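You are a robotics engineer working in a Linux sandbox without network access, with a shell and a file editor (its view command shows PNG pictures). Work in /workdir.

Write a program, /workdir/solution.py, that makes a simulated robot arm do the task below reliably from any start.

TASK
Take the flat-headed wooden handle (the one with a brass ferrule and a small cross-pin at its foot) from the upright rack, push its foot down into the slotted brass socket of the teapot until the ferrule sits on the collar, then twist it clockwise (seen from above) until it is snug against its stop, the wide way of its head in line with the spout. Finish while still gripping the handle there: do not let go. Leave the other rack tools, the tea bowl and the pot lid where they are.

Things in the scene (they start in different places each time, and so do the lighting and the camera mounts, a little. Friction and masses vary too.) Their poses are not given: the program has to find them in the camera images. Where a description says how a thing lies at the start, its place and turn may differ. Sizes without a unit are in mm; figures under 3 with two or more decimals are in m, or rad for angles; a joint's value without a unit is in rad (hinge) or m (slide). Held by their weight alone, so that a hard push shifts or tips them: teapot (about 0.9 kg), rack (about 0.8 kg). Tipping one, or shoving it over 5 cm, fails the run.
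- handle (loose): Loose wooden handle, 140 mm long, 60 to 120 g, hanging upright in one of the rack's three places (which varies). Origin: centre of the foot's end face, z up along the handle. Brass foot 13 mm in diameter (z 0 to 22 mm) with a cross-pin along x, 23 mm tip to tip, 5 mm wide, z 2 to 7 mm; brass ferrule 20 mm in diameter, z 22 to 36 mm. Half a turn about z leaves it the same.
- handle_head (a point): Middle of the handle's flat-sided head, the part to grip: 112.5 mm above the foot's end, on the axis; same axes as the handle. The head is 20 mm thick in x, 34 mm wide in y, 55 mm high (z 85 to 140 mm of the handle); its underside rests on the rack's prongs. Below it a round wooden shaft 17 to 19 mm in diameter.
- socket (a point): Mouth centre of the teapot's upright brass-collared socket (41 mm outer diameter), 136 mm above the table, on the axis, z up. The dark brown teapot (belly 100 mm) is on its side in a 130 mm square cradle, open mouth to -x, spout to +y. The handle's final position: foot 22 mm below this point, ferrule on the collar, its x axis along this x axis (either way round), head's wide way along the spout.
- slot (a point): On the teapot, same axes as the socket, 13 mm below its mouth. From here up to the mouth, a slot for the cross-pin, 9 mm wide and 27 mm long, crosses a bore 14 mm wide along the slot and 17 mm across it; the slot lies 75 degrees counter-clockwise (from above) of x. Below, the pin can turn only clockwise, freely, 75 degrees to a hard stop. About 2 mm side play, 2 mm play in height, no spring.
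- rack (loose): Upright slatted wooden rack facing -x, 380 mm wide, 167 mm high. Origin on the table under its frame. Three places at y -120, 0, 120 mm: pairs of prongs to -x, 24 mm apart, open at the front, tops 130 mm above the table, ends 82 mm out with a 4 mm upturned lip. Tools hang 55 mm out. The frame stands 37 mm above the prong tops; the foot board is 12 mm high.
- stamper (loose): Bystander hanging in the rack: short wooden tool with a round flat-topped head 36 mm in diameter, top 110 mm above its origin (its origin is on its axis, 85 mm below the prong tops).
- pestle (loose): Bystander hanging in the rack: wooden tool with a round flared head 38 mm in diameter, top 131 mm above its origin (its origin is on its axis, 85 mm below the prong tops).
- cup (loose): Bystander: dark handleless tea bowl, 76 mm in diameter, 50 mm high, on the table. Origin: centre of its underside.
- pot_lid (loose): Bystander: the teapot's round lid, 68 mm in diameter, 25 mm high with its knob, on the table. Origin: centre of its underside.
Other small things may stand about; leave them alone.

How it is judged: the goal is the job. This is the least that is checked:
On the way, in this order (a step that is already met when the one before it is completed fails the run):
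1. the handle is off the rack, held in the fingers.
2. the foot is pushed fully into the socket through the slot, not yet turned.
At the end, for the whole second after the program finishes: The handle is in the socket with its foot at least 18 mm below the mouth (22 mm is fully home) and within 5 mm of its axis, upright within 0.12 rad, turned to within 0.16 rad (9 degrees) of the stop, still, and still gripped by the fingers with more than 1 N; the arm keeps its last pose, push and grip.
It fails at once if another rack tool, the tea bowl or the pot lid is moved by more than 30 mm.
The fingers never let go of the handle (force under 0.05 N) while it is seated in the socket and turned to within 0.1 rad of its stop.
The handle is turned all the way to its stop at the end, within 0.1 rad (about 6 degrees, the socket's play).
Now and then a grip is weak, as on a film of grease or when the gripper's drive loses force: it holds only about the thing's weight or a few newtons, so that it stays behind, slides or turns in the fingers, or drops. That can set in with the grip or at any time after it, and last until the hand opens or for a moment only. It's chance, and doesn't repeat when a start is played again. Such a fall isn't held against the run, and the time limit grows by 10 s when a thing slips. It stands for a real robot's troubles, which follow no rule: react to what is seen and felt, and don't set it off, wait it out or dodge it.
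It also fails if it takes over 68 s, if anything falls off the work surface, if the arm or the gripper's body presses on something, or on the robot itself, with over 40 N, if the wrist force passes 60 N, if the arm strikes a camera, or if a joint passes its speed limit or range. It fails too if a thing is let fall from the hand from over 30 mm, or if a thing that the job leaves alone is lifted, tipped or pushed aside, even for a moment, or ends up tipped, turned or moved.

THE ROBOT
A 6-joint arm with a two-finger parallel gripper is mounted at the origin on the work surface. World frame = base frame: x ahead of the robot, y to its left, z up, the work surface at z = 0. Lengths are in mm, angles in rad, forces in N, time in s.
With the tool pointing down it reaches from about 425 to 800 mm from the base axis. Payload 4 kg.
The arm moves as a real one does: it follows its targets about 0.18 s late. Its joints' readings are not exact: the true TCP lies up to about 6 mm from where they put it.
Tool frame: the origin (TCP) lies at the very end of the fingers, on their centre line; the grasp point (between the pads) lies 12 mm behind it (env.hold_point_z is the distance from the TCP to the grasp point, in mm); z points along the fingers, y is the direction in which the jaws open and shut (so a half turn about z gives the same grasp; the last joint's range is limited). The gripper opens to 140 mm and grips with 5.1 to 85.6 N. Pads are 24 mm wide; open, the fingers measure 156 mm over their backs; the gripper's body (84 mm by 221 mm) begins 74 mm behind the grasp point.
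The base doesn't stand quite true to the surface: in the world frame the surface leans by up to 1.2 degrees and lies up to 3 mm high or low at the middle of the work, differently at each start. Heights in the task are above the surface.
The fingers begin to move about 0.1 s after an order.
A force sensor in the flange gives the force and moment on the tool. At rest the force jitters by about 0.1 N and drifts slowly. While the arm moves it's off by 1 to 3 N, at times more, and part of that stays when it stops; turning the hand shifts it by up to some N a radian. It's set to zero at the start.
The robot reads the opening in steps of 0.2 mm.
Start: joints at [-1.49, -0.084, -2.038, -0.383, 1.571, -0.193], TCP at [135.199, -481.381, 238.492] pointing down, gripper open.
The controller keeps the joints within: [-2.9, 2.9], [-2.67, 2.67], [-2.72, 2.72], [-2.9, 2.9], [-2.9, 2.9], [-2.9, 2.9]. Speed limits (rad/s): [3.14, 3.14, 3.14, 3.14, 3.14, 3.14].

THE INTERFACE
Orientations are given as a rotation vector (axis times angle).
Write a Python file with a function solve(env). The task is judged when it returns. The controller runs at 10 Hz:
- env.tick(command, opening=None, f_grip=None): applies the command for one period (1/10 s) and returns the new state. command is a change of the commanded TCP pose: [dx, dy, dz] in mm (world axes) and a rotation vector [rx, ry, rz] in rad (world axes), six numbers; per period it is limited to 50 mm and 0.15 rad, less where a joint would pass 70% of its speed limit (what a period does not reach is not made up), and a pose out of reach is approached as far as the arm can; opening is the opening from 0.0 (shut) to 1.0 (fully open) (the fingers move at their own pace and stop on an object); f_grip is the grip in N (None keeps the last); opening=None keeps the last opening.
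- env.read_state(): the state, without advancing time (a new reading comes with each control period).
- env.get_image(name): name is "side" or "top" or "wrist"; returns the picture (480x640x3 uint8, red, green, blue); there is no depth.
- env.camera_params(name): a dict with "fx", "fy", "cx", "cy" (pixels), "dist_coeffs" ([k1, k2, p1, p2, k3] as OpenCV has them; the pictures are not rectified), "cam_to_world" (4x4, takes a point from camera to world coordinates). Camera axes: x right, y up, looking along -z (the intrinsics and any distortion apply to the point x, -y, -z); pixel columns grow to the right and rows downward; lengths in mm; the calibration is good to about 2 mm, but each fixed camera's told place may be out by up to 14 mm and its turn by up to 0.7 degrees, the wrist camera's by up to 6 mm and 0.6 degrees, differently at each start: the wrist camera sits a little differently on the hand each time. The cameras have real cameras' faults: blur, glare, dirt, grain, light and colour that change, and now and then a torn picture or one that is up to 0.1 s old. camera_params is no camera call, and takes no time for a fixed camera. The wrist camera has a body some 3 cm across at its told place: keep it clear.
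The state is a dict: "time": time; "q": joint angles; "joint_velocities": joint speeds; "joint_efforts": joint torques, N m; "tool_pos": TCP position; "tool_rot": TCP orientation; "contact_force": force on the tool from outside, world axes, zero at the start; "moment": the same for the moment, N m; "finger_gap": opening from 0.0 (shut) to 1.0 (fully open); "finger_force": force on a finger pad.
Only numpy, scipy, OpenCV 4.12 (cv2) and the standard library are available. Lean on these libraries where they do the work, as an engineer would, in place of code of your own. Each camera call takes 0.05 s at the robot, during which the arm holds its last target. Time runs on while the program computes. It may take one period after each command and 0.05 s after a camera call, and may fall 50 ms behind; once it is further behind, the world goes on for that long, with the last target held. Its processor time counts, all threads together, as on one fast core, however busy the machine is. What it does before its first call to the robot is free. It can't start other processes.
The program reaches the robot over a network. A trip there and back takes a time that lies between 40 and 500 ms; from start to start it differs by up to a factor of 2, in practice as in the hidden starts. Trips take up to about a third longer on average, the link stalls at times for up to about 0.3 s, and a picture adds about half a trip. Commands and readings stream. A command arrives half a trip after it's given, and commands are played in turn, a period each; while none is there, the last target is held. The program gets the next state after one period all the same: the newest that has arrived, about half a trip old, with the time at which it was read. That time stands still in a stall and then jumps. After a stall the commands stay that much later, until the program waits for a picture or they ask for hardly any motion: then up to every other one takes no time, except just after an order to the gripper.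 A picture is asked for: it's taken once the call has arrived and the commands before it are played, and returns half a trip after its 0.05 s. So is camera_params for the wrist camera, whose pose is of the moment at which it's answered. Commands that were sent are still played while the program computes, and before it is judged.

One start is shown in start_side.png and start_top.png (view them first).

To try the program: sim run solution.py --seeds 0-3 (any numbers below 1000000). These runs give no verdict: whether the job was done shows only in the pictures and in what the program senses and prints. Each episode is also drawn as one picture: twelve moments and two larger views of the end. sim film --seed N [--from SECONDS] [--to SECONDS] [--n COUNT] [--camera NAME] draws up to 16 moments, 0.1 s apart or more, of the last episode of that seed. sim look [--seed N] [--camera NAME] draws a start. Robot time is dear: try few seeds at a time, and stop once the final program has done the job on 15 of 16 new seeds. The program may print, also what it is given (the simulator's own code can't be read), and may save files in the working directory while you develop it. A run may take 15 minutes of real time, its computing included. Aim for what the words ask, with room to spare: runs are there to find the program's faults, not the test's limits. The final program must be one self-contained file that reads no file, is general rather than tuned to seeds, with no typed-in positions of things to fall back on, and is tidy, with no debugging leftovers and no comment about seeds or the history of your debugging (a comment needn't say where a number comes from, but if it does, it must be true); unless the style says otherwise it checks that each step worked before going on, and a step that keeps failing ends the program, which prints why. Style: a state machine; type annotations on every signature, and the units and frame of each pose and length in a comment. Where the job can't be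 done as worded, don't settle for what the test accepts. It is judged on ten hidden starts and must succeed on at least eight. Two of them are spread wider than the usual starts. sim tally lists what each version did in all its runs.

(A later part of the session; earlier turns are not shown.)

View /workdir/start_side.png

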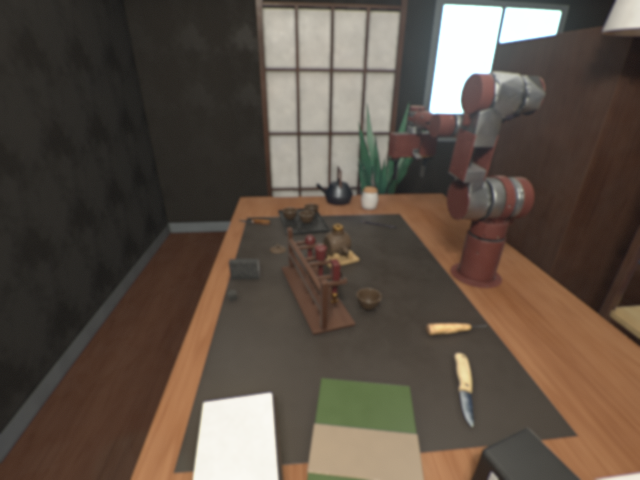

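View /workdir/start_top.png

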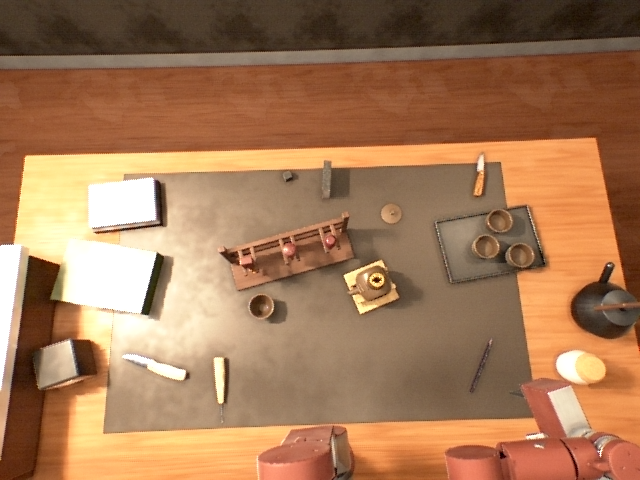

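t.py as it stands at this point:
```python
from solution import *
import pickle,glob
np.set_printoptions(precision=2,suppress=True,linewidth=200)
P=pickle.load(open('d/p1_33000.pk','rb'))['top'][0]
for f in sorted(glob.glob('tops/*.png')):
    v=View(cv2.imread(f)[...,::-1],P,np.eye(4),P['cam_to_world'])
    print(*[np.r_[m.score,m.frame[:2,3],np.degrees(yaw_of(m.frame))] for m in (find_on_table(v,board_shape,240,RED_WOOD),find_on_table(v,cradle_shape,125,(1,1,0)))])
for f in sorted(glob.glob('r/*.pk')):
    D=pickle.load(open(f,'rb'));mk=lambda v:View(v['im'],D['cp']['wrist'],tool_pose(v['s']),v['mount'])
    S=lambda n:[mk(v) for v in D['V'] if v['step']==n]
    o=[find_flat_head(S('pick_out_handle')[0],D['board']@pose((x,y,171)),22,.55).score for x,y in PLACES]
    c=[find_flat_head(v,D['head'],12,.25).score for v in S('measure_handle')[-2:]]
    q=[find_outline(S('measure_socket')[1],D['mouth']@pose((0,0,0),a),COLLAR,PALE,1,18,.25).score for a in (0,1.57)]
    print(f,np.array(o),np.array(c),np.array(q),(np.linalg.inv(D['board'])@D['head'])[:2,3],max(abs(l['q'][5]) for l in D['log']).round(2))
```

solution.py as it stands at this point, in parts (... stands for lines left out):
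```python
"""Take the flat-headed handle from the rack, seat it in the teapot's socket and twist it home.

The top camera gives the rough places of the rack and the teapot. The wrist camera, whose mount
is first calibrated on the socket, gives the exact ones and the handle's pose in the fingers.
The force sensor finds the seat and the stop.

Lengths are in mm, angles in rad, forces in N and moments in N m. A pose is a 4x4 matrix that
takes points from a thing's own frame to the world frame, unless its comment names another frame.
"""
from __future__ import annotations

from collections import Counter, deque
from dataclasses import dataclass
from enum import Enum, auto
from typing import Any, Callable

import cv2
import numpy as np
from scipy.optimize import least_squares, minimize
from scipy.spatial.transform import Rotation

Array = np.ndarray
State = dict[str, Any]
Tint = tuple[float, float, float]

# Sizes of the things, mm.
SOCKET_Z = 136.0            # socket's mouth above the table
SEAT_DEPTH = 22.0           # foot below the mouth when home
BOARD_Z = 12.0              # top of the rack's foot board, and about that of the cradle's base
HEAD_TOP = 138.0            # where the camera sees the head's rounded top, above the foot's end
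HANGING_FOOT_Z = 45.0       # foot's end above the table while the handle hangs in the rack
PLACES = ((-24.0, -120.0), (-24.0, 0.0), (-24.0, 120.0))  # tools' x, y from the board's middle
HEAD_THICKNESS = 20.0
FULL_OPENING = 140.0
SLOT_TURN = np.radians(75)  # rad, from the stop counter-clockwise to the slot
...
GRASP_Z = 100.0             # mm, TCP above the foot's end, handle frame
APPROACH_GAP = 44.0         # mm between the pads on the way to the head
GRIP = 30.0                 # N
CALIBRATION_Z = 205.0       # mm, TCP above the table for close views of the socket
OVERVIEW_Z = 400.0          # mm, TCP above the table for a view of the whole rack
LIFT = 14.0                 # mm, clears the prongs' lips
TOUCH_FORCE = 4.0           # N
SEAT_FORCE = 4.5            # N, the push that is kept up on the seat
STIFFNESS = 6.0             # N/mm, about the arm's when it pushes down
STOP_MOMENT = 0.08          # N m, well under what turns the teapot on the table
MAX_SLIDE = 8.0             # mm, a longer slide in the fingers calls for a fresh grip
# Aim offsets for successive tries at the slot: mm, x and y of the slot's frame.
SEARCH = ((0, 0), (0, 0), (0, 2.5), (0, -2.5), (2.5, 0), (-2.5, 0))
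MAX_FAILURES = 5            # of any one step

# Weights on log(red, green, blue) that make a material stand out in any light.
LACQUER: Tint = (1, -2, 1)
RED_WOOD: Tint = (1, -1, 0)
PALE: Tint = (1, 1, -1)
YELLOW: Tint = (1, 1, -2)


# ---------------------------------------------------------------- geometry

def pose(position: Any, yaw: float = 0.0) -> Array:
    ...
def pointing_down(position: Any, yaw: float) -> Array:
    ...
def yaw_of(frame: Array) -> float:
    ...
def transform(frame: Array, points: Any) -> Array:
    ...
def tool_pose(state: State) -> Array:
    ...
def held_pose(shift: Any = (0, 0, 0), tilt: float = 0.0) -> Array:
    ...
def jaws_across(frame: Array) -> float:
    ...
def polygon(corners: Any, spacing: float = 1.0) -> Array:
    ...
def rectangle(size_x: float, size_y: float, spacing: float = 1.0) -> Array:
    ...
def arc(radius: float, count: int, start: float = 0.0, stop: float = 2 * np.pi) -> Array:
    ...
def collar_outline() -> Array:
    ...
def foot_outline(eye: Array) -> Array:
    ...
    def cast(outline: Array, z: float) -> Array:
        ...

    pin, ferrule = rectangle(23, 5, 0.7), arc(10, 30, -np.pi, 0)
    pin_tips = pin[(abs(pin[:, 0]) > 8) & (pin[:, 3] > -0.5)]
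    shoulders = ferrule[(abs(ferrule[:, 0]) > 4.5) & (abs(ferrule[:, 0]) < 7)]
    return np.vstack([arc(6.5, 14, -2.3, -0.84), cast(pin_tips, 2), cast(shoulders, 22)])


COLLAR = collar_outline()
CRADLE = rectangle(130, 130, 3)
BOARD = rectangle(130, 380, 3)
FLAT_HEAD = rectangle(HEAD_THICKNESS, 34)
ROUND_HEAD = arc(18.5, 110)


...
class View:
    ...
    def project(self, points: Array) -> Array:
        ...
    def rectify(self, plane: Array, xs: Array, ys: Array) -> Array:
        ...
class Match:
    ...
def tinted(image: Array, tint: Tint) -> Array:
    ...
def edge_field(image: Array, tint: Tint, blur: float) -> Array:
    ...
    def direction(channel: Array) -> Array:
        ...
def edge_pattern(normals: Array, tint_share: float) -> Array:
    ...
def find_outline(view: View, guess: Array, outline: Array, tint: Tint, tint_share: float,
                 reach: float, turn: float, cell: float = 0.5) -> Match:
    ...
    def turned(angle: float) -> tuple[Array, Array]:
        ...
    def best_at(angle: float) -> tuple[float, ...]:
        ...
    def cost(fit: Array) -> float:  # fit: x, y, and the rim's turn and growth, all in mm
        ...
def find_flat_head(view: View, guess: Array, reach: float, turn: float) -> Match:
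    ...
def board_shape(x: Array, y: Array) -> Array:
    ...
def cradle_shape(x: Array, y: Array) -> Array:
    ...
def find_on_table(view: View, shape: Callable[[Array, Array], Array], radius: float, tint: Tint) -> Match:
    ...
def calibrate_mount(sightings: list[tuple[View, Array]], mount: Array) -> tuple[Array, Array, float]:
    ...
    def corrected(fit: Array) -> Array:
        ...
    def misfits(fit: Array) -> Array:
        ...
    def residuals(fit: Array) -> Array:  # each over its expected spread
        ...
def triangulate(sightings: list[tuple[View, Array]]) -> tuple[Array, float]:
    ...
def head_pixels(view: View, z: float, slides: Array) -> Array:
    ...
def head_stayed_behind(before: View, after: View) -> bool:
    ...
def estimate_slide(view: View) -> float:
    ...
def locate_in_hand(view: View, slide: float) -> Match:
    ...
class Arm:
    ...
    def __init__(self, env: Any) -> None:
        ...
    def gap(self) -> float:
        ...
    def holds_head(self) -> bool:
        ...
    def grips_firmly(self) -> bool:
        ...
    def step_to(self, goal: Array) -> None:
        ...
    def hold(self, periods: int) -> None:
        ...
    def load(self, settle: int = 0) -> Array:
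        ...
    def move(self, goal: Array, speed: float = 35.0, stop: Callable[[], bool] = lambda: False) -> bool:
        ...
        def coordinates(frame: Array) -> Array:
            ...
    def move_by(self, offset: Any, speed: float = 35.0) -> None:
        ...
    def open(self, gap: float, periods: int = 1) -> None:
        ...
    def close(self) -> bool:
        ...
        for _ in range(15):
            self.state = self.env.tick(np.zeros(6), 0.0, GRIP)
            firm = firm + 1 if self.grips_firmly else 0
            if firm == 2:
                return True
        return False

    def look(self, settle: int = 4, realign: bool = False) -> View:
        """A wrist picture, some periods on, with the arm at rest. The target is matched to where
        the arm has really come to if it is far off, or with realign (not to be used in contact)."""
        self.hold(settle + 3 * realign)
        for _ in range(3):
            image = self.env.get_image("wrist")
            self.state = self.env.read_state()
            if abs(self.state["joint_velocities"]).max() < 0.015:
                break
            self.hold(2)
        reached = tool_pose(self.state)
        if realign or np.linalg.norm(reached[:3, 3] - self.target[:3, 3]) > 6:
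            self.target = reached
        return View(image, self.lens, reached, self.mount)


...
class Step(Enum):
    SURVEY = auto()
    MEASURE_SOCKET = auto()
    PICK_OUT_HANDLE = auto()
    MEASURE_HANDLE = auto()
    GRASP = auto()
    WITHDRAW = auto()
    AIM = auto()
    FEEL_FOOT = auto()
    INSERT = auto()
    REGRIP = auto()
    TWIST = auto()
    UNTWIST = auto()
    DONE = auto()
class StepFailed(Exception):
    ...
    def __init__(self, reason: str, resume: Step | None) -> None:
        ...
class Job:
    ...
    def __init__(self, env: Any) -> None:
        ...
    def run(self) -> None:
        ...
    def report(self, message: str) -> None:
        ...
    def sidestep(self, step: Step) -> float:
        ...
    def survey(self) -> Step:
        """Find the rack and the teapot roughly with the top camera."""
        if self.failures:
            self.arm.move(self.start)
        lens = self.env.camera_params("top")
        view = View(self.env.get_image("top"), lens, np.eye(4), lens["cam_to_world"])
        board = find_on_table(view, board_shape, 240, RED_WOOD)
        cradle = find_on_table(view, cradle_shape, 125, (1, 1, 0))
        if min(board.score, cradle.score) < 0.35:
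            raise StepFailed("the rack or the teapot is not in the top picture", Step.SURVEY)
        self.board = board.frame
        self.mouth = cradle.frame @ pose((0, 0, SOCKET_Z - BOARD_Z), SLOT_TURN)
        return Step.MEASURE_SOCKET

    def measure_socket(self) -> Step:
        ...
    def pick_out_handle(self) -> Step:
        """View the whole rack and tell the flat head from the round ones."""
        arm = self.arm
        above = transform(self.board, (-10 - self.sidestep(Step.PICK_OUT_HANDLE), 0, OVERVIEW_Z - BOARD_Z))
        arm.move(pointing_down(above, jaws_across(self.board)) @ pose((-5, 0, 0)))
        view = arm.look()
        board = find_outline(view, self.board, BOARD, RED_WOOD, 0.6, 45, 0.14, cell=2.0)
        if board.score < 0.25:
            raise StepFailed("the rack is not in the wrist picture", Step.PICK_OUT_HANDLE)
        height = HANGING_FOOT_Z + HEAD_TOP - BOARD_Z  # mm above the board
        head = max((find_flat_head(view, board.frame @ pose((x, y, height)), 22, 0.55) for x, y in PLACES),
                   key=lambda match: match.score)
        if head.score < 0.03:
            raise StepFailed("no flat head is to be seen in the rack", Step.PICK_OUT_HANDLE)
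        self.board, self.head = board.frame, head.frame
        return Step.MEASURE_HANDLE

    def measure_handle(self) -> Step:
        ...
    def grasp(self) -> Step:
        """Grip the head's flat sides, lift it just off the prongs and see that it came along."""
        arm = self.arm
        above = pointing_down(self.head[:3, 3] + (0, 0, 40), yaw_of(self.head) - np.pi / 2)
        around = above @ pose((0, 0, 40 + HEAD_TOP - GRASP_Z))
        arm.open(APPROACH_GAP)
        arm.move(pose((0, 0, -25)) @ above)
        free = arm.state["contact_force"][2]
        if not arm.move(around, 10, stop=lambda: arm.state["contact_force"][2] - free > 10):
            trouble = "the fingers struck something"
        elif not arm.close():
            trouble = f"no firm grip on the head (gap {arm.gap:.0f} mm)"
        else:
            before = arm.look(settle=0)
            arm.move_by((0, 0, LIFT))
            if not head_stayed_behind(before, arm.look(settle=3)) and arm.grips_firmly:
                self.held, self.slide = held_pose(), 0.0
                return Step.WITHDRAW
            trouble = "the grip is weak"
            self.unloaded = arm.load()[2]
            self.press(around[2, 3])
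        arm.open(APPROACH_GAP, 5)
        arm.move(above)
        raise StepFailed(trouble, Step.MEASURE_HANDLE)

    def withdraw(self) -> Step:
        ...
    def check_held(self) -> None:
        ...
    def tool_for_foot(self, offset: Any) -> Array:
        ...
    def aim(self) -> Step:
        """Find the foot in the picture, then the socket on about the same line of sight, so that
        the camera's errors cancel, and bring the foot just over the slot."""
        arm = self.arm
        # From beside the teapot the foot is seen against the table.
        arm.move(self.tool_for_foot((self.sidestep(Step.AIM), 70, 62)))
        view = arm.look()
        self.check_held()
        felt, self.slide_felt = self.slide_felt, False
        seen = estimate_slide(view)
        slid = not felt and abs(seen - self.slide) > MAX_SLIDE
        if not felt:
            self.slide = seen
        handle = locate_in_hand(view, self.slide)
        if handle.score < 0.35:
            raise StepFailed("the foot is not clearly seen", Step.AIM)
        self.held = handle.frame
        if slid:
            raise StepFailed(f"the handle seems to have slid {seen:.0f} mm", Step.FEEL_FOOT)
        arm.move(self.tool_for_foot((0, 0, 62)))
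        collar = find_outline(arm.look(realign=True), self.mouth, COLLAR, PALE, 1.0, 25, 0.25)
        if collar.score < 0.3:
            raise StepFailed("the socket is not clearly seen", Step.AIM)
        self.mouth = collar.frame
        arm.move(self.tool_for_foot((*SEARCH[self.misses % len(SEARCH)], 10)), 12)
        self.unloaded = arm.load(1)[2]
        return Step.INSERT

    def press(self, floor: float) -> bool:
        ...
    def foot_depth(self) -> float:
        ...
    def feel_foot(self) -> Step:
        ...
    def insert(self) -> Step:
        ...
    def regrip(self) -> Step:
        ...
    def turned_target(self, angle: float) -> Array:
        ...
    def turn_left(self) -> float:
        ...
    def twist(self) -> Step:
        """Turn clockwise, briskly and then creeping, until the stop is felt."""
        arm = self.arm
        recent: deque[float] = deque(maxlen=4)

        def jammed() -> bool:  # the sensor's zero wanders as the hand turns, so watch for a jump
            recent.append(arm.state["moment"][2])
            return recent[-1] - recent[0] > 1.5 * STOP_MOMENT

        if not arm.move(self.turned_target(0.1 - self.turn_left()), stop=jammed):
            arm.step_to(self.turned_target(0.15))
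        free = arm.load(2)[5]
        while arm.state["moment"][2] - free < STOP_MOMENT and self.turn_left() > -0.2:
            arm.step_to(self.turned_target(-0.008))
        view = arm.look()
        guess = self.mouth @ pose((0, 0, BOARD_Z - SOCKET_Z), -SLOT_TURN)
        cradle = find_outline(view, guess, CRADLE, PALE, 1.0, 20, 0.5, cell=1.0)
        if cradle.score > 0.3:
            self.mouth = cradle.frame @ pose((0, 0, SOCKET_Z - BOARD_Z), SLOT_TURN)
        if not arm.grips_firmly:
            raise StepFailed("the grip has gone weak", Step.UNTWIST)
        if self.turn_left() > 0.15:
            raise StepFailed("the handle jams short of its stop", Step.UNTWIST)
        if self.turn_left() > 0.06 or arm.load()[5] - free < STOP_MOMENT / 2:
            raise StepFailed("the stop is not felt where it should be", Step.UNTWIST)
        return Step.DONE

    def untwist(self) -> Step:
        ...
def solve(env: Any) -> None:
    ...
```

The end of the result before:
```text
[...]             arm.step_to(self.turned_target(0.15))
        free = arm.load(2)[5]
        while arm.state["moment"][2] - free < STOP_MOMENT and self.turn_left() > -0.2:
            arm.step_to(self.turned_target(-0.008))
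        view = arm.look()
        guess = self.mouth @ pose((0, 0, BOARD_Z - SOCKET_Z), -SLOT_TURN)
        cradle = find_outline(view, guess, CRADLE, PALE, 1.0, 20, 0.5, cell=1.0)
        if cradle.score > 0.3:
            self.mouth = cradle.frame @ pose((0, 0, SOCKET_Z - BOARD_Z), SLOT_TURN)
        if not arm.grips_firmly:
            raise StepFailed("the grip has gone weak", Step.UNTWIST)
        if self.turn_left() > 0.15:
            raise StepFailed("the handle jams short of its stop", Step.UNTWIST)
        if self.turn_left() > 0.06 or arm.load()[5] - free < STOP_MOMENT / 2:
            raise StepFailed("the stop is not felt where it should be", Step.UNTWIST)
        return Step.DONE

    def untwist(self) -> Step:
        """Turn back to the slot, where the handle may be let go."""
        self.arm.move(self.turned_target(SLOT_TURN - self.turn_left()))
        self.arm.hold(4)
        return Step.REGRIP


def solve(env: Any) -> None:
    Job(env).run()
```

```bash
cd /workdir; python3 - <<'E'
import re
s=open('solution.py').read()
def rep(a,b):
    global s
    assert s.count(a)==1,a
    s=s.replace(a,b)
rep('''        if cradle.score > 0.3:
            self.mouth = cradle.frame @ pose((0, 0, SOCKET_Z - BOARD_Z), SLOT_TURN)
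''','''        if cradle.score > 0.3:  # the teapot may have been turned along with the handle
            self.mouth = pose(self.mouth[:3, 3], yaw_of(cradle.frame) + SLOT_TURN)
''')
s=s.replace("turn_left","turn_to_go")
s=re.sub(r"\b(position|points|shift|corners|offset): Any",r"\1: ArrayLike",s)
rep("import numpy as np\n","import numpy as np\nfrom numpy.typing import ArrayLike\n")
rep("125, (1, 1, 0))","125, BRIGHT)")
rep("PALE: Tint","BRIGHT: Tint = (1, 1, 0)\nPALE: Tint")
rep("COLLAR = collar_outline()","# Sizes in mm, each in its thing's own frame.\nCOLLAR = collar_outline()")
rep('''        above = pointing_down(self.head[:3, 3] + (0, 0, 40), yaw_of(self.head) - np.pi / 2)
''','''        # Tool poses (world): 40 mm over the head's top, and with the pads on either side of it.
        above = pointing_down(self.head[:3, 3] + (0, 0, 40), yaw_of(self.head) - np.pi / 2)
''')
rep('''takes points from a thing's own frame to the world frame, unless its comment names another frame.
''','''takes points from a thing's own frame to the world frame, unless its comment names another frame.
An offset multiplied onto a pose from the right is in that pose's frame, from the left in the world's.
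''')
open('solution.py','w').write(s)
E
awk 'length>110' solution.py; python3 -c "import solution"; sim run solution.py --seeds 100-107
```

```text
seed 100: ran (35.52 s, 0.62 s of it while the program computed)
  peaks (forces smoothed over 0.04 s; joint_speed as a share of its limit): {'wrist_N': 15.29, 'joint_speed': 0.44}
  printed:
     34.1 s  done: the handle is held against its stop
seed 101: ran (37.73 s, 0.54 s of it while the program computed)
  peaks (forces smoothed over 0.04 s; joint_speed as a share of its limit): {'wrist_N': 16.33, 'joint_speed': 0.56}
  printed:
     36.3 s  done: the handle is held against its stop
seed 102: ran (36.63 s, 0.62 s of it while the program computed)
  peaks (forces smoothed over 0.04 s; joint_speed as a share of its limit): {'wrist_N': 15.75, 'joint_speed': 0.55}
  printed:
     35.2 s  done: the handle is held against its stop
seed 103: ran (37.82 s, 0.59 s of it while the program computed)
  peaks (forces smoothed over 0.04 s; joint_speed as a share of its limit): {'wrist_N': 15.66, 'joint_speed': 0.65}
  printed:
     36.4 s  done: the handle is held against its stop
seed 104: ran (39.3 s, 0.81 s of it while the program computed)
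  peaks (forces smoothed over 0.04 s; joint_speed as a share of its limit): {'wrist_N': 14.19, 'joint_speed': 0.45}
  printed:
     37.8 s  done: the handle is held against its stop
seed 105: ran (46.56 s, 0.55 s of it while the program computed)
  peaks (forces smoothed over 0.04 s; joint_speed as a share of its limit): {'wrist_N': 15.7, 'joint_speed': 0.59}
  printed:
     30.7 s  INSERT failed: the foot has missed the slot (depth 5 mm)
     45.0 s  done: the handle is held against its stop
seed 106: ran (38.46 s, 0.63 s of it while the program computed)
  peaks (forces smoothed over 0.04 s; joint_speed as a share of its limit): {'wrist_N': 13.79, 'joint_speed': 0.5}
  printed:
     37.0 s  done: the handle is held against its stop
seed 107: ran (38.04 s, 0.69 s of it while the program computed)
  peaks (forces smoothed over 0.04 s; joint_speed as a share of its limit): {'wrist_N': 13.89, 'joint_speed': 0.58}
  printed:
     36.5 s  done: the handle is held against its stop
seed 100 drawn, picture: /workdir/pics/film_32_100.png
seed 101 drawn, picture: /workdir/pics/film_32_101.png
seed 102 drawn, picture: /workdir/pics/film_32_102.png
seed 103 drawn, picture: /workdir/pics/film_32_103.png
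seed 104 drawn, picture: /workdir/pics/film_32_104.png
seed 105 drawn, picture: /workdir/pics/film_32_105.png
seed 106 drawn, picture: /workdir/pics/film_32_106.png
seed 107 drawn, picture: /workdir/pics/film_32_107.png
8 run
```

```bash
cd /workdir; python3 -c "
import cv2,numpy as np
A=[cv2.imread(f'pics/film_32_{k}.png')[675:] for k in range(100,108)]
A=[np.hstack([cv2.resize(a[60:360,150:450],(450,450)),a[:,650:1150]]) for a in A]
cv2.imwrite('m.png',np.vstack([np.hstack(A[i:i+2]) for i in range(0,8,2)]))"; sim film --seed 105 --from 25 --to 32.5 --n 16 --camera wrist
```

View /workdir/m.png

```text
picture: /workdir/pics/part_0_105.png
```

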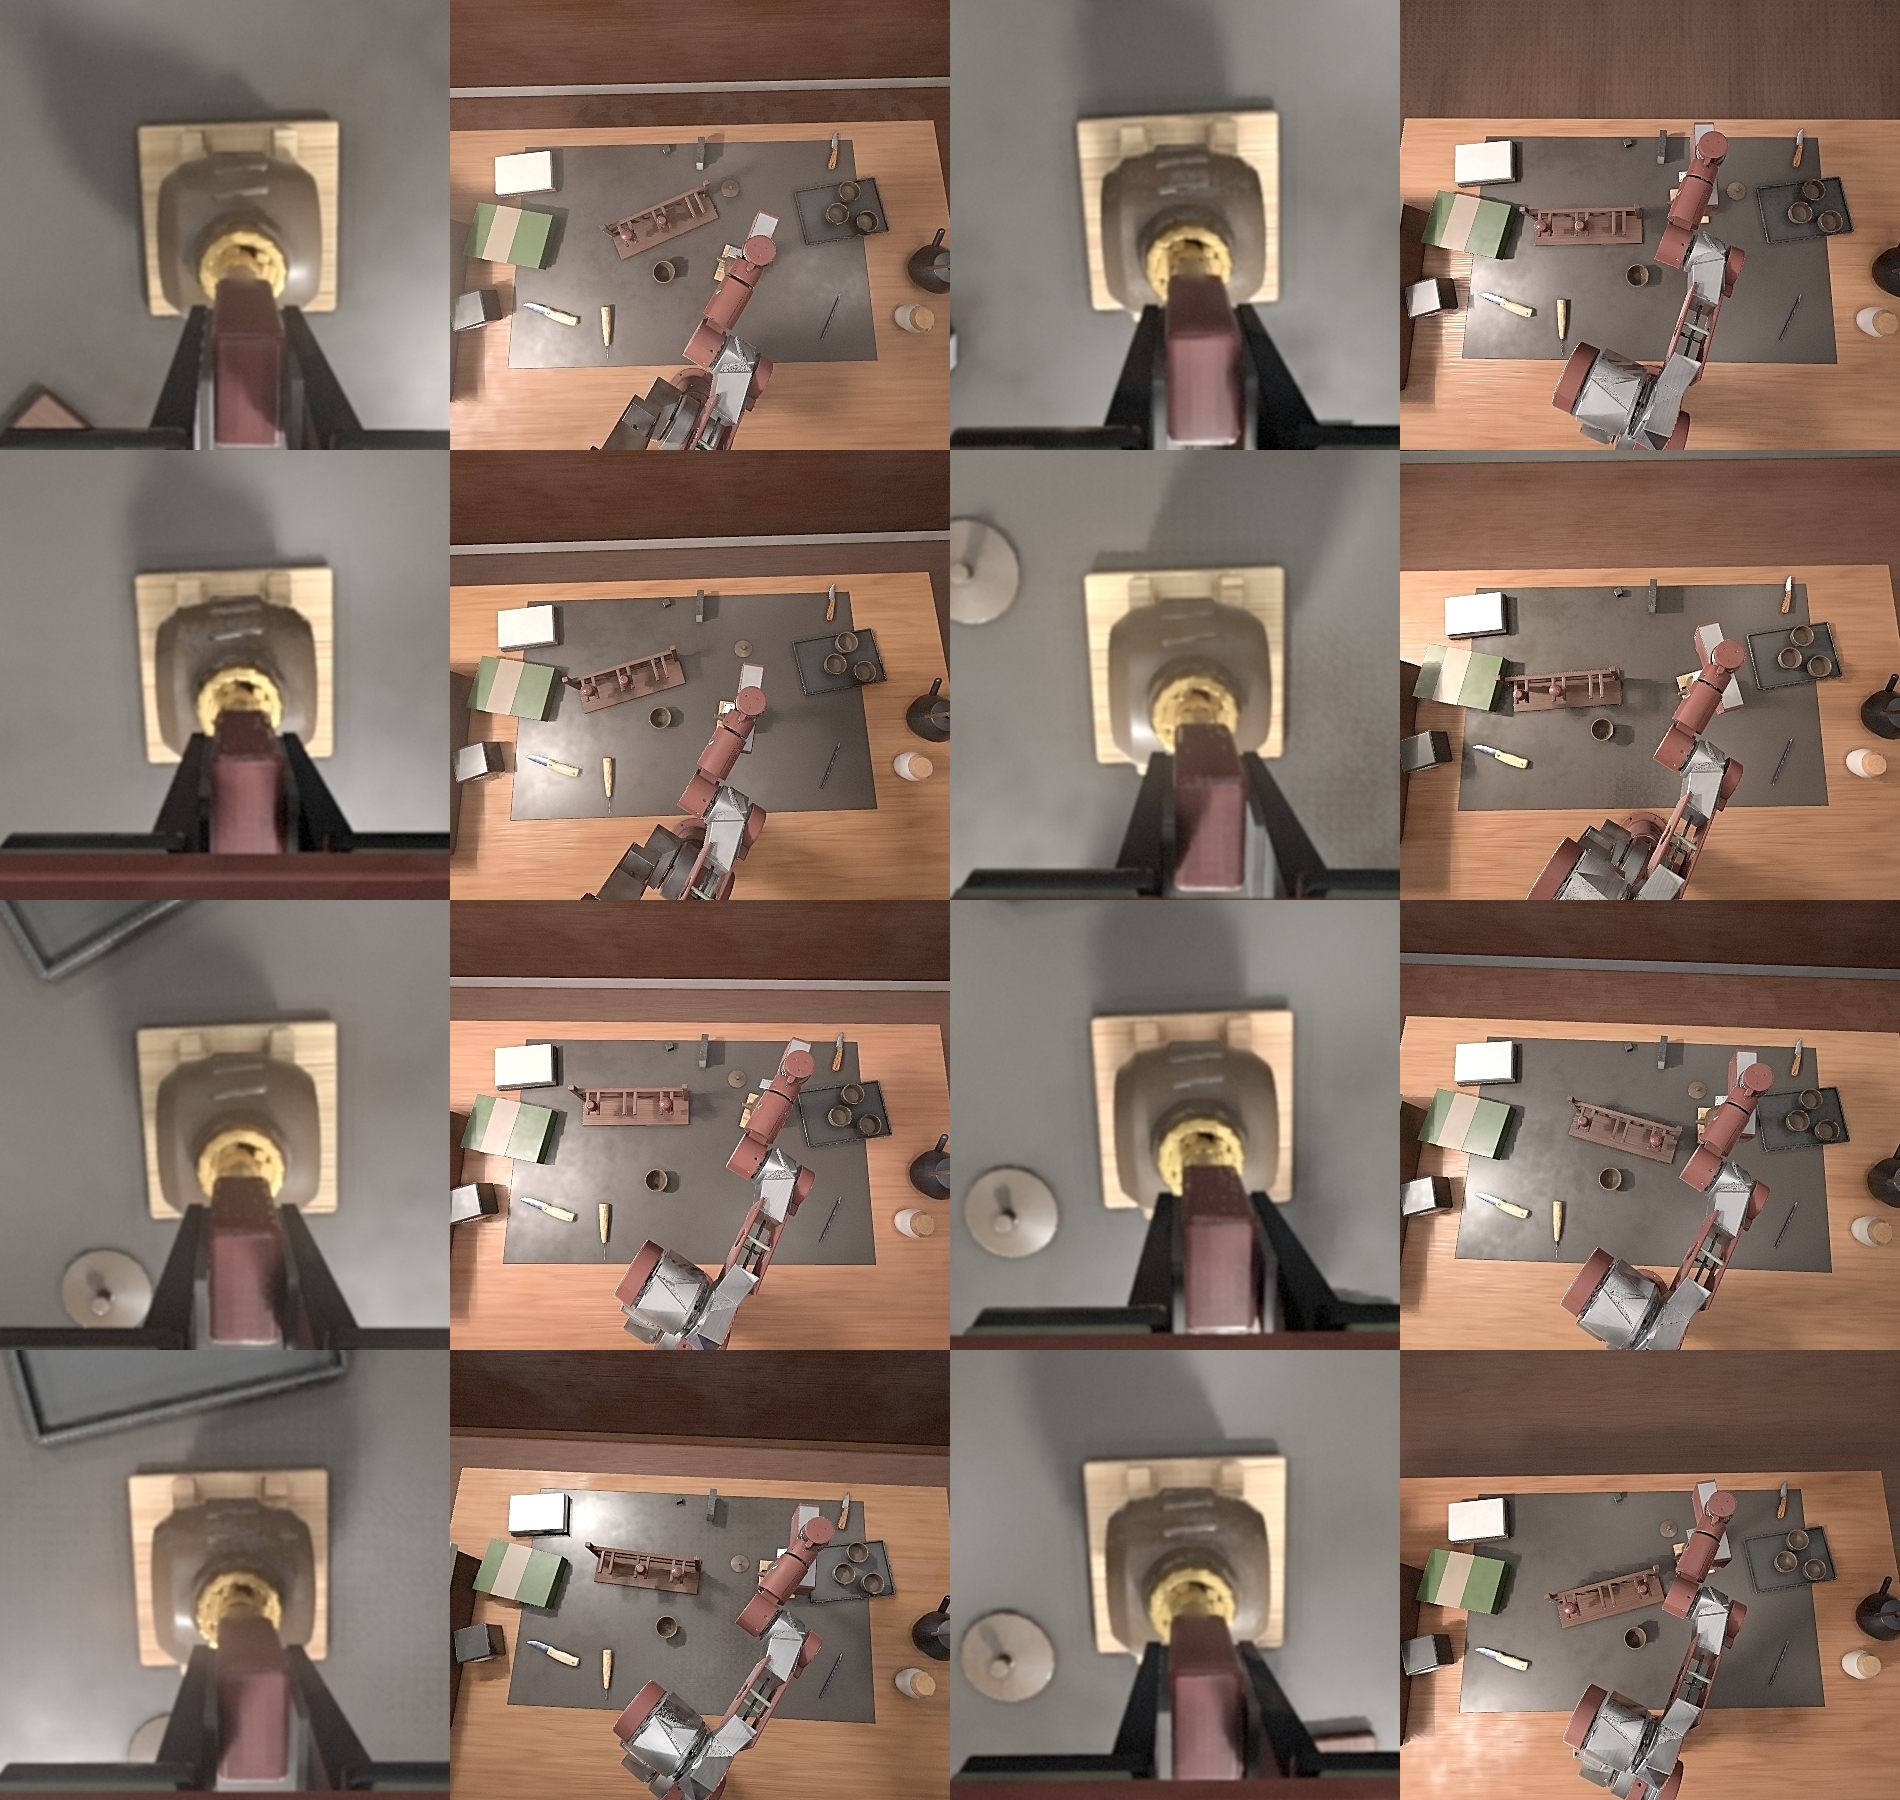

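View /workdir/pics/part_0_105.png

```bash
cd /workdir; cat solution.py harness.py > dev.py; sim run dev.py --seeds 105
```

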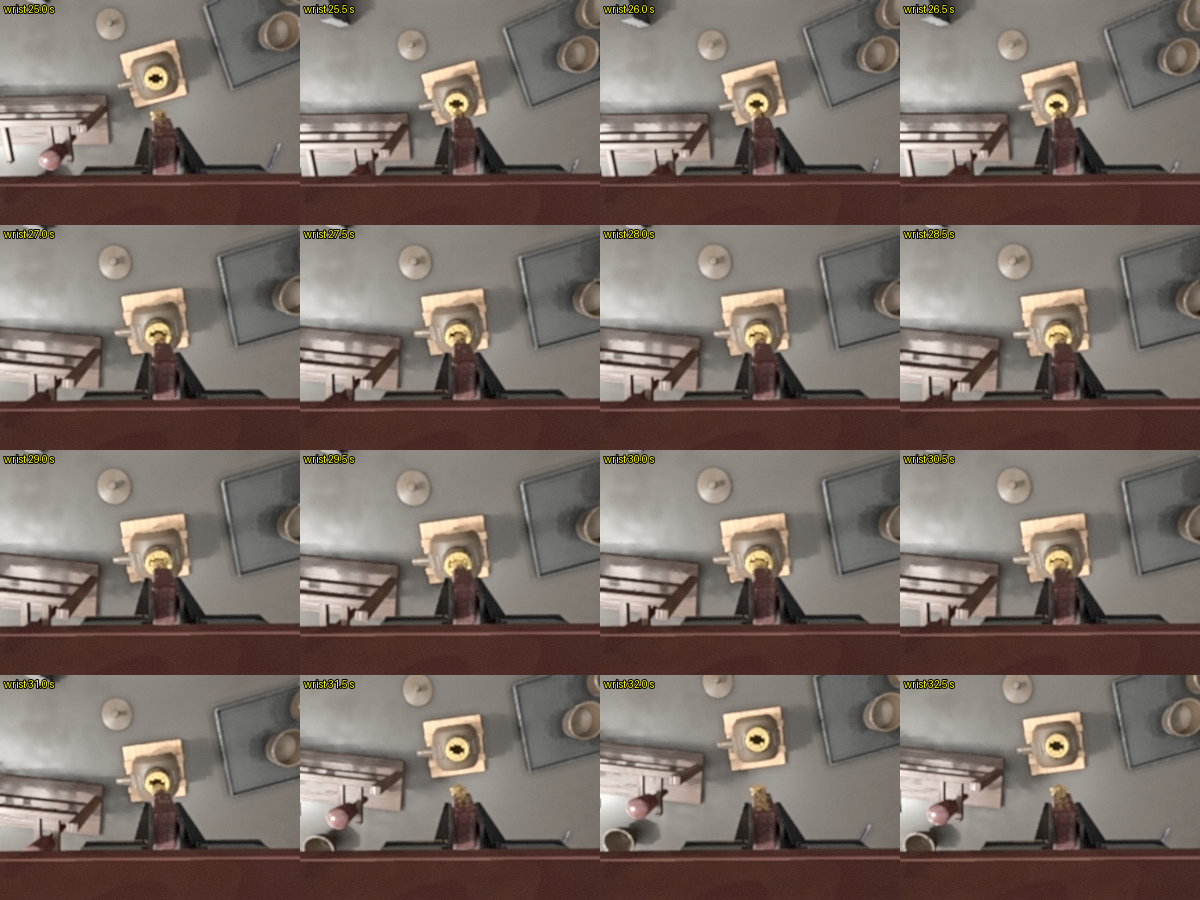

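```text
seed 105: ran (38.63 s, 0.52 s of it while the program computed)
  peaks (forces smoothed over 0.04 s; joint_speed as a share of its limit): {'wrist_N': 14.69, 'joint_speed': 0.6}
  printed:
    [0.1] survey 0.84[560.  95.]-16 0.70[ 590. -225.]-4 
    [10.3] measure_socket 0.82 0.76 0.61 0.75 0.59 S[ 582.01 -238.5   137.7 ] mis0.72 
    [12.8] pick_out_handle 0.61 0.35 0.63 0.54 0.30 0.34 0.55 
    [16.4] measure_handle 0.71 0.25 0.54 0.17 H[523.04  92.36 181.88] mis0.27 
    [19.9] grasp behind=False 
    [21.9] withdraw 
    [26.9] aim slide-2.5 0.73[-1.05  0.  ] foot[-0.    1.05 97.5 ] 0.54[ 0.9  -0.01] 
    [31.9] insert foot@[ -0.49  -1.36 -22.04] yaw-0.0 Fz6.7 Mz-0.16 ff30.0 sl-2.5
    [37.1] twist 0.72[-0.54  0.64] foot@[ -0.46  -0.26 -22.05] yaw-77.3 Fz7.0 Mz0.26 ff30.0 sl-2.5
     37.1 s  done: the handle is held against its stop
    key 32705
seed 105 drawn, picture: /workdir/pics/film_33_105.png
1 run
```

```bash
cd /workdir; cat > t.py <<'E'
from solution import *
import pickle,glob
np.set_printoptions(precision=2,suppress=True,linewidth=200)
A=[]
for f in sorted(glob.glob('r/*.pk')):
    D=pickle.load(open(f,'rb'));mk=lambda v:View(v['im'],D['cp']['wrist'],tool_pose(v['s']),v['mount'])
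    V=[mk(v) for v in D['V'] if v['step']=='aim']
    if len(V)<2 or abs(V[-1].carrier[:2,3]-D['mouth'][:2,3]).max()>20:continue
    b=find_outline(V[-2],D['mouth'],COLLAR,PALE,1,25,.25);g=b.frame
    o=[]
    for O,t in((COLLAR,.25),(COLLAR,0),(COLLAR[COLLAR[:,1]<6],0),(COLLAR[COLLAR[:,1]<10],0)):
        m=find_outline(V[-1],g,O,PALE,1,25,t);d=np.linalg.inv(g)@m.frame;o.append(np.r_[d[:2,3],np.degrees(yaw_of(d)),m.score])
    print(f,*o);x=np.arange(-30,30,.2);A.append(V[-1].rectify(g,x,x)[...,::-1])
cv2.imwrite('m.png',np.vstack([np.hstack(A[:5]),np.hstack(A[-5:])]))
E
python3 t.py
```

View /workdir/m.png

```text
r/28539.pk [-0.43 -0.45  0.01  0.69] [-0.43 -0.45  0.01  0.69] [-0.61  0.1  -0.42  0.83] [-0.52 -0.2  -0.53  0.79]
r/29913.pk [-0.5  -0.52  0.06  0.74] [-0.5  -0.52  0.06  0.74] [-0.5  -0.4  -0.4   0.82] [-0.54 -0.56 -0.13  0.81]
r/30537.pk [ 0.1  -4.84 -0.02  0.7 ] [ 0.1  -4.84 -0.02  0.7 ] [ 0.11 -4.48 -1.04  0.83] [ 0.08 -4.94 -0.09  0.77]
r/32705.pk [0.02 0.15 0.33 0.54] [0.02 0.15 0.33 0.54] [ 0.12  0.28 -0.13  0.63] [ 0.07  0.21 -0.01  0.59]
r/33424.pk [ 0.07 -1.    0.    0.64] [ 0.07 -1.    0.    0.64] [ 0.04 -0.7   0.43  0.78] [-0.01 -1.01  0.05  0.73]
r/33868.pk [ 0.29 -0.09  0.12  0.73] [ 0.29 -0.09  0.12  0.73] [ 0.35  0.13 -0.37  0.84] [ 0.34 -0.08 -0.2   0.83]
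r/34681.pk [ 0.2  -0.02  0.07  0.77] [ 0.2  -0.02  0.07  0.77] [ 0.16  0.15 -0.31  0.85] [ 0.24 -0.01  0.07  0.85]
r/35518.pk [-0.11 -0.52  0.71  0.68] [-0.11 -0.52  0.71  0.68] [-0.12 -0.34  0.05  0.78] [-0.06 -0.54  0.38  0.74]
r/35772.pk [0.13 0.27 0.01 0.67] [0.13 0.27 0.01 0.67] [ 0.09  0.63 -0.05  0.78] [ 0.16  0.32 -0.22  0.76]
r/36091.pk [-0.15 -0.46  0.39  0.59] [-0.15 -0.46  0.39  0.59] [-0.18  0.17 -0.23  0.7 ] [-0.14 -0.3  -0.09  0.65]
[ WARN:0@7.262] global loadsave.cpp:1063 imwrite_ Unsupported depth image for selected encoder is fallbacked to CV_8U.
```

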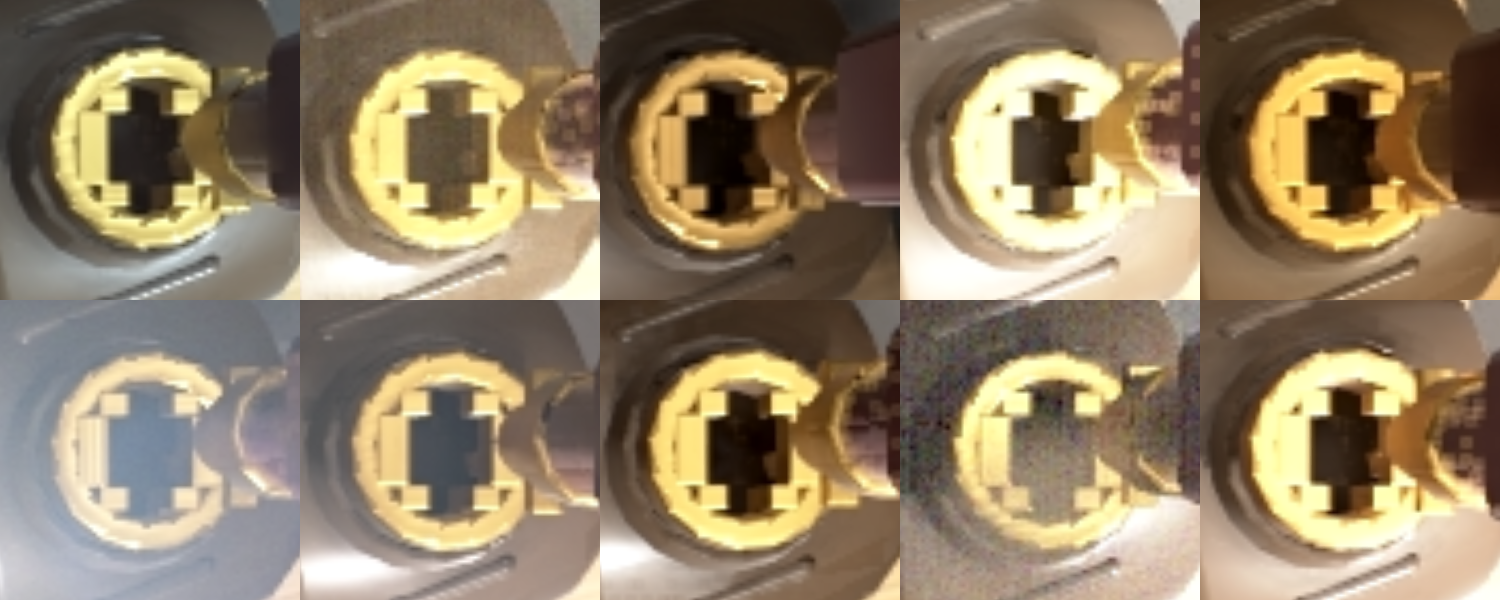

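```bash
cd /workdir; cat > t.py <<'E'
from solution import *
import pickle,glob
np.set_printoptions(precision=3,suppress=True,linewidth=200)
D=pickle.load(open('r/30537.pk','rb'));mk=lambda v:View(v['im'],D['cp']['wrist'],tool_pose(v['s']),v['mount'])
A=[]
for v in D['V']:
    if v['step']=='aim':
        m=find_outline(mk(v),D['mouth'],COLLAR,PALE,1,25,.25)
        print(v['s']['time'],v['s']['tool_pos'],abs(v['s']['joint_velocities']).max(),m.frame[:3,3],m.score);A.append(v['im'][...,::-1])
cv2.imwrite('m.png',np.hstack(A))
for s in D['log']:
    if 36<s['time']<38.5:print(s['time'],s['tool_pos'])
E
python3 t.py
```

View /workdir/m.png

```text
31.8583 [ 359.265 -161.657  300.222] 0.0033850393310687907 [ 420.317 -195.767  138.465] 0.841823220869302
37.675 [ 359.742 -162.197  316.541] 0.013939454261236384 [ 416.335 -193.298  138.465] 0.8273772256894739
39.3 [ 419.398 -198.195  316.666] 0.0008758898207657452 [ 420.601 -195.586  138.465] 0.6947389127474292
36.0583 [ 410.712 -193.38   254.675]
36.1583 [ 410.54  -193.263  254.686]
36.25 [ 409.565 -192.469  254.731]
36.3333 [ 408.468 -191.631  256.447]
36.3333 [ 408.468 -191.631  256.447]
36.5583 [ 410.1   -192.864  277.683]
36.6417 [ 410.48  -193.137  282.621]
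36.7583 [ 409.422 -192.352  282.996]
36.8583 [ 409.427 -192.348  287.293]
36.95 [ 409.814 -192.759  292.435]
37.0583 [ 405.558 -190.022  295.132]
37.15 [ 397.426 -185.023  299.578]
37.2417 [ 386.13  -178.154  305.456]
37.3583 [ 372.065 -169.429  313.152]
37.7583 [ 359.545 -162.123  316.395]
37.875 [ 359.453 -162.08   316.451]
37.975 [ 359.723 -162.175  316.408]
38.0667 [ 363.428 -164.7    316.525]
38.175 [ 374.95  -171.709  317.25 ]
38.275 [ 389.71  -180.772  316.804]
38.3417 [ 399.79  -186.866  316.259]
38.4583 [ 412.401 -194.616  314.957]
```

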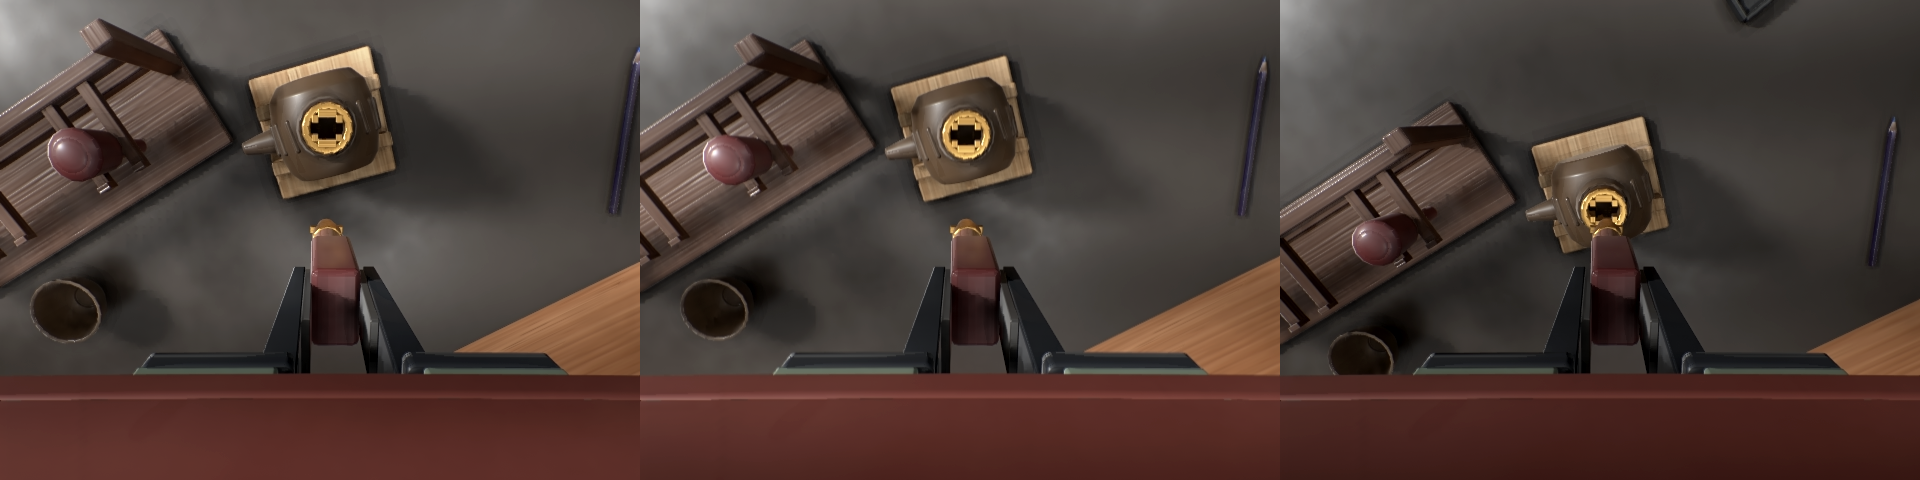

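```bash
cd /workdir; python3 - <<'E'
s=open('solution.py').read()
def rep(a,b):
    global s
    assert s.count(a)==1,a
    s=s.replace(a,b)
rep("settle: int = 4, realign","settle: int = 5, realign")
rep("self.hold(settle + 3 * realign)","self.hold(settle + 2 * realign)")
rep(".max() < 0.015:",".max() < 0.005:  # rad/s")
rep("arm.look(settle=0)","arm.look(settle=2)")
rep("arm.look(settle=3)","arm.look()")
rep('''        collar = find_outline(arm.look(realign=True), self.mouth, COLLAR, PALE, 1.0, 25, 0.25)
        if collar.score < 0.3:
            raise StepFailed("the socket is not clearly seen", Step.AIM)
        self.mouth = collar.frame
''','''        for _ in range(2):  # a picture that disagrees with the earlier ones may be torn
            collar = find_outline(arm.look(realign=True), self.mouth, COLLAR, PALE, 1.0, 25, 0)
            change = np.linalg.inv(self.mouth) @ collar.frame
            if collar.score > 0.45 and np.linalg.norm(change[:2, 3]) < 2 and abs(yaw_of(change)) < 0.05:
                break
        if collar.score < 0.3:
            raise StepFailed("the socket is not clearly seen", Step.AIM)
        # The foot hides part of the slot here, so only the position is taken from this view.
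        self.mouth = pose(collar.frame[:3, 3], yaw_of(self.mouth))
''')
open('solution.py','w').write(s)
E
sim run solution.py --seeds 200-207 | grep -v drawn
```

```text
seed 200: ran (38.47 s, 0.6 s of it while the program computed)
  peaks (forces smoothed over 0.04 s; joint_speed as a share of its limit): {'wrist_N': 16.65, 'joint_speed': 0.55}
  printed:
     37.0 s  done: the handle is held against its stop
seed 201: ran (40.63 s, 0.6 s of it while the program computed)
  peaks (forces smoothed over 0.04 s; joint_speed as a share of its limit): {'wrist_N': 11.17, 'joint_speed': 0.48}
  printed:
     39.2 s  done: the handle is held against its stop
seed 202: ran (38.23 s, 0.53 s of it while the program computed)
  peaks (forces smoothed over 0.04 s; joint_speed as a share of its limit): {'wrist_N': 18.66, 'joint_speed': 0.62}
  printed:
     36.8 s  done: the handle is held against its stop
seed 203: ran (40.16 s, 0.49 s of it while the program computed)
  peaks (forces smoothed over 0.04 s; joint_speed as a share of its limit): {'wrist_N': 11.53, 'joint_speed': 0.59}
  printed:
     38.7 s  done: the handle is held against its stop
seed 204: ran (37.32 s, 0.68 s of it while the program computed)
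  peaks (forces smoothed over 0.04 s; joint_speed as a share of its limit): {'wrist_N': 15.2, 'joint_speed': 0.47}
  printed:
     35.9 s  done: the handle is held against its stop
seed 205: ran (40.2 s, 0.58 s of it while the program computed)
  peaks (forces smoothed over 0.04 s; joint_speed as a share of its limit): {'wrist_N': 14.85, 'joint_speed': 0.47}
  printed:
     38.7 s  done: the handle is held against its stop
seed 206: ran (37.63 s, 0.62 s of it while the program computed)
  peaks (forces smoothed over 0.04 s; joint_speed as a share of its limit): {'wrist_N': 18.1, 'joint_speed': 0.65}
  printed:
     36.2 s  done: the handle is held against its stop
seed 207: ran (38.16 s, 0.51 s of it while the program computed)
  peaks (forces smoothed over 0.04 s; joint_speed as a share of its limit): {'wrist_N': 17.47, 'joint_speed': 0.65}
  printed:
     36.7 s  done: the handle is held against its stop
8 run
```

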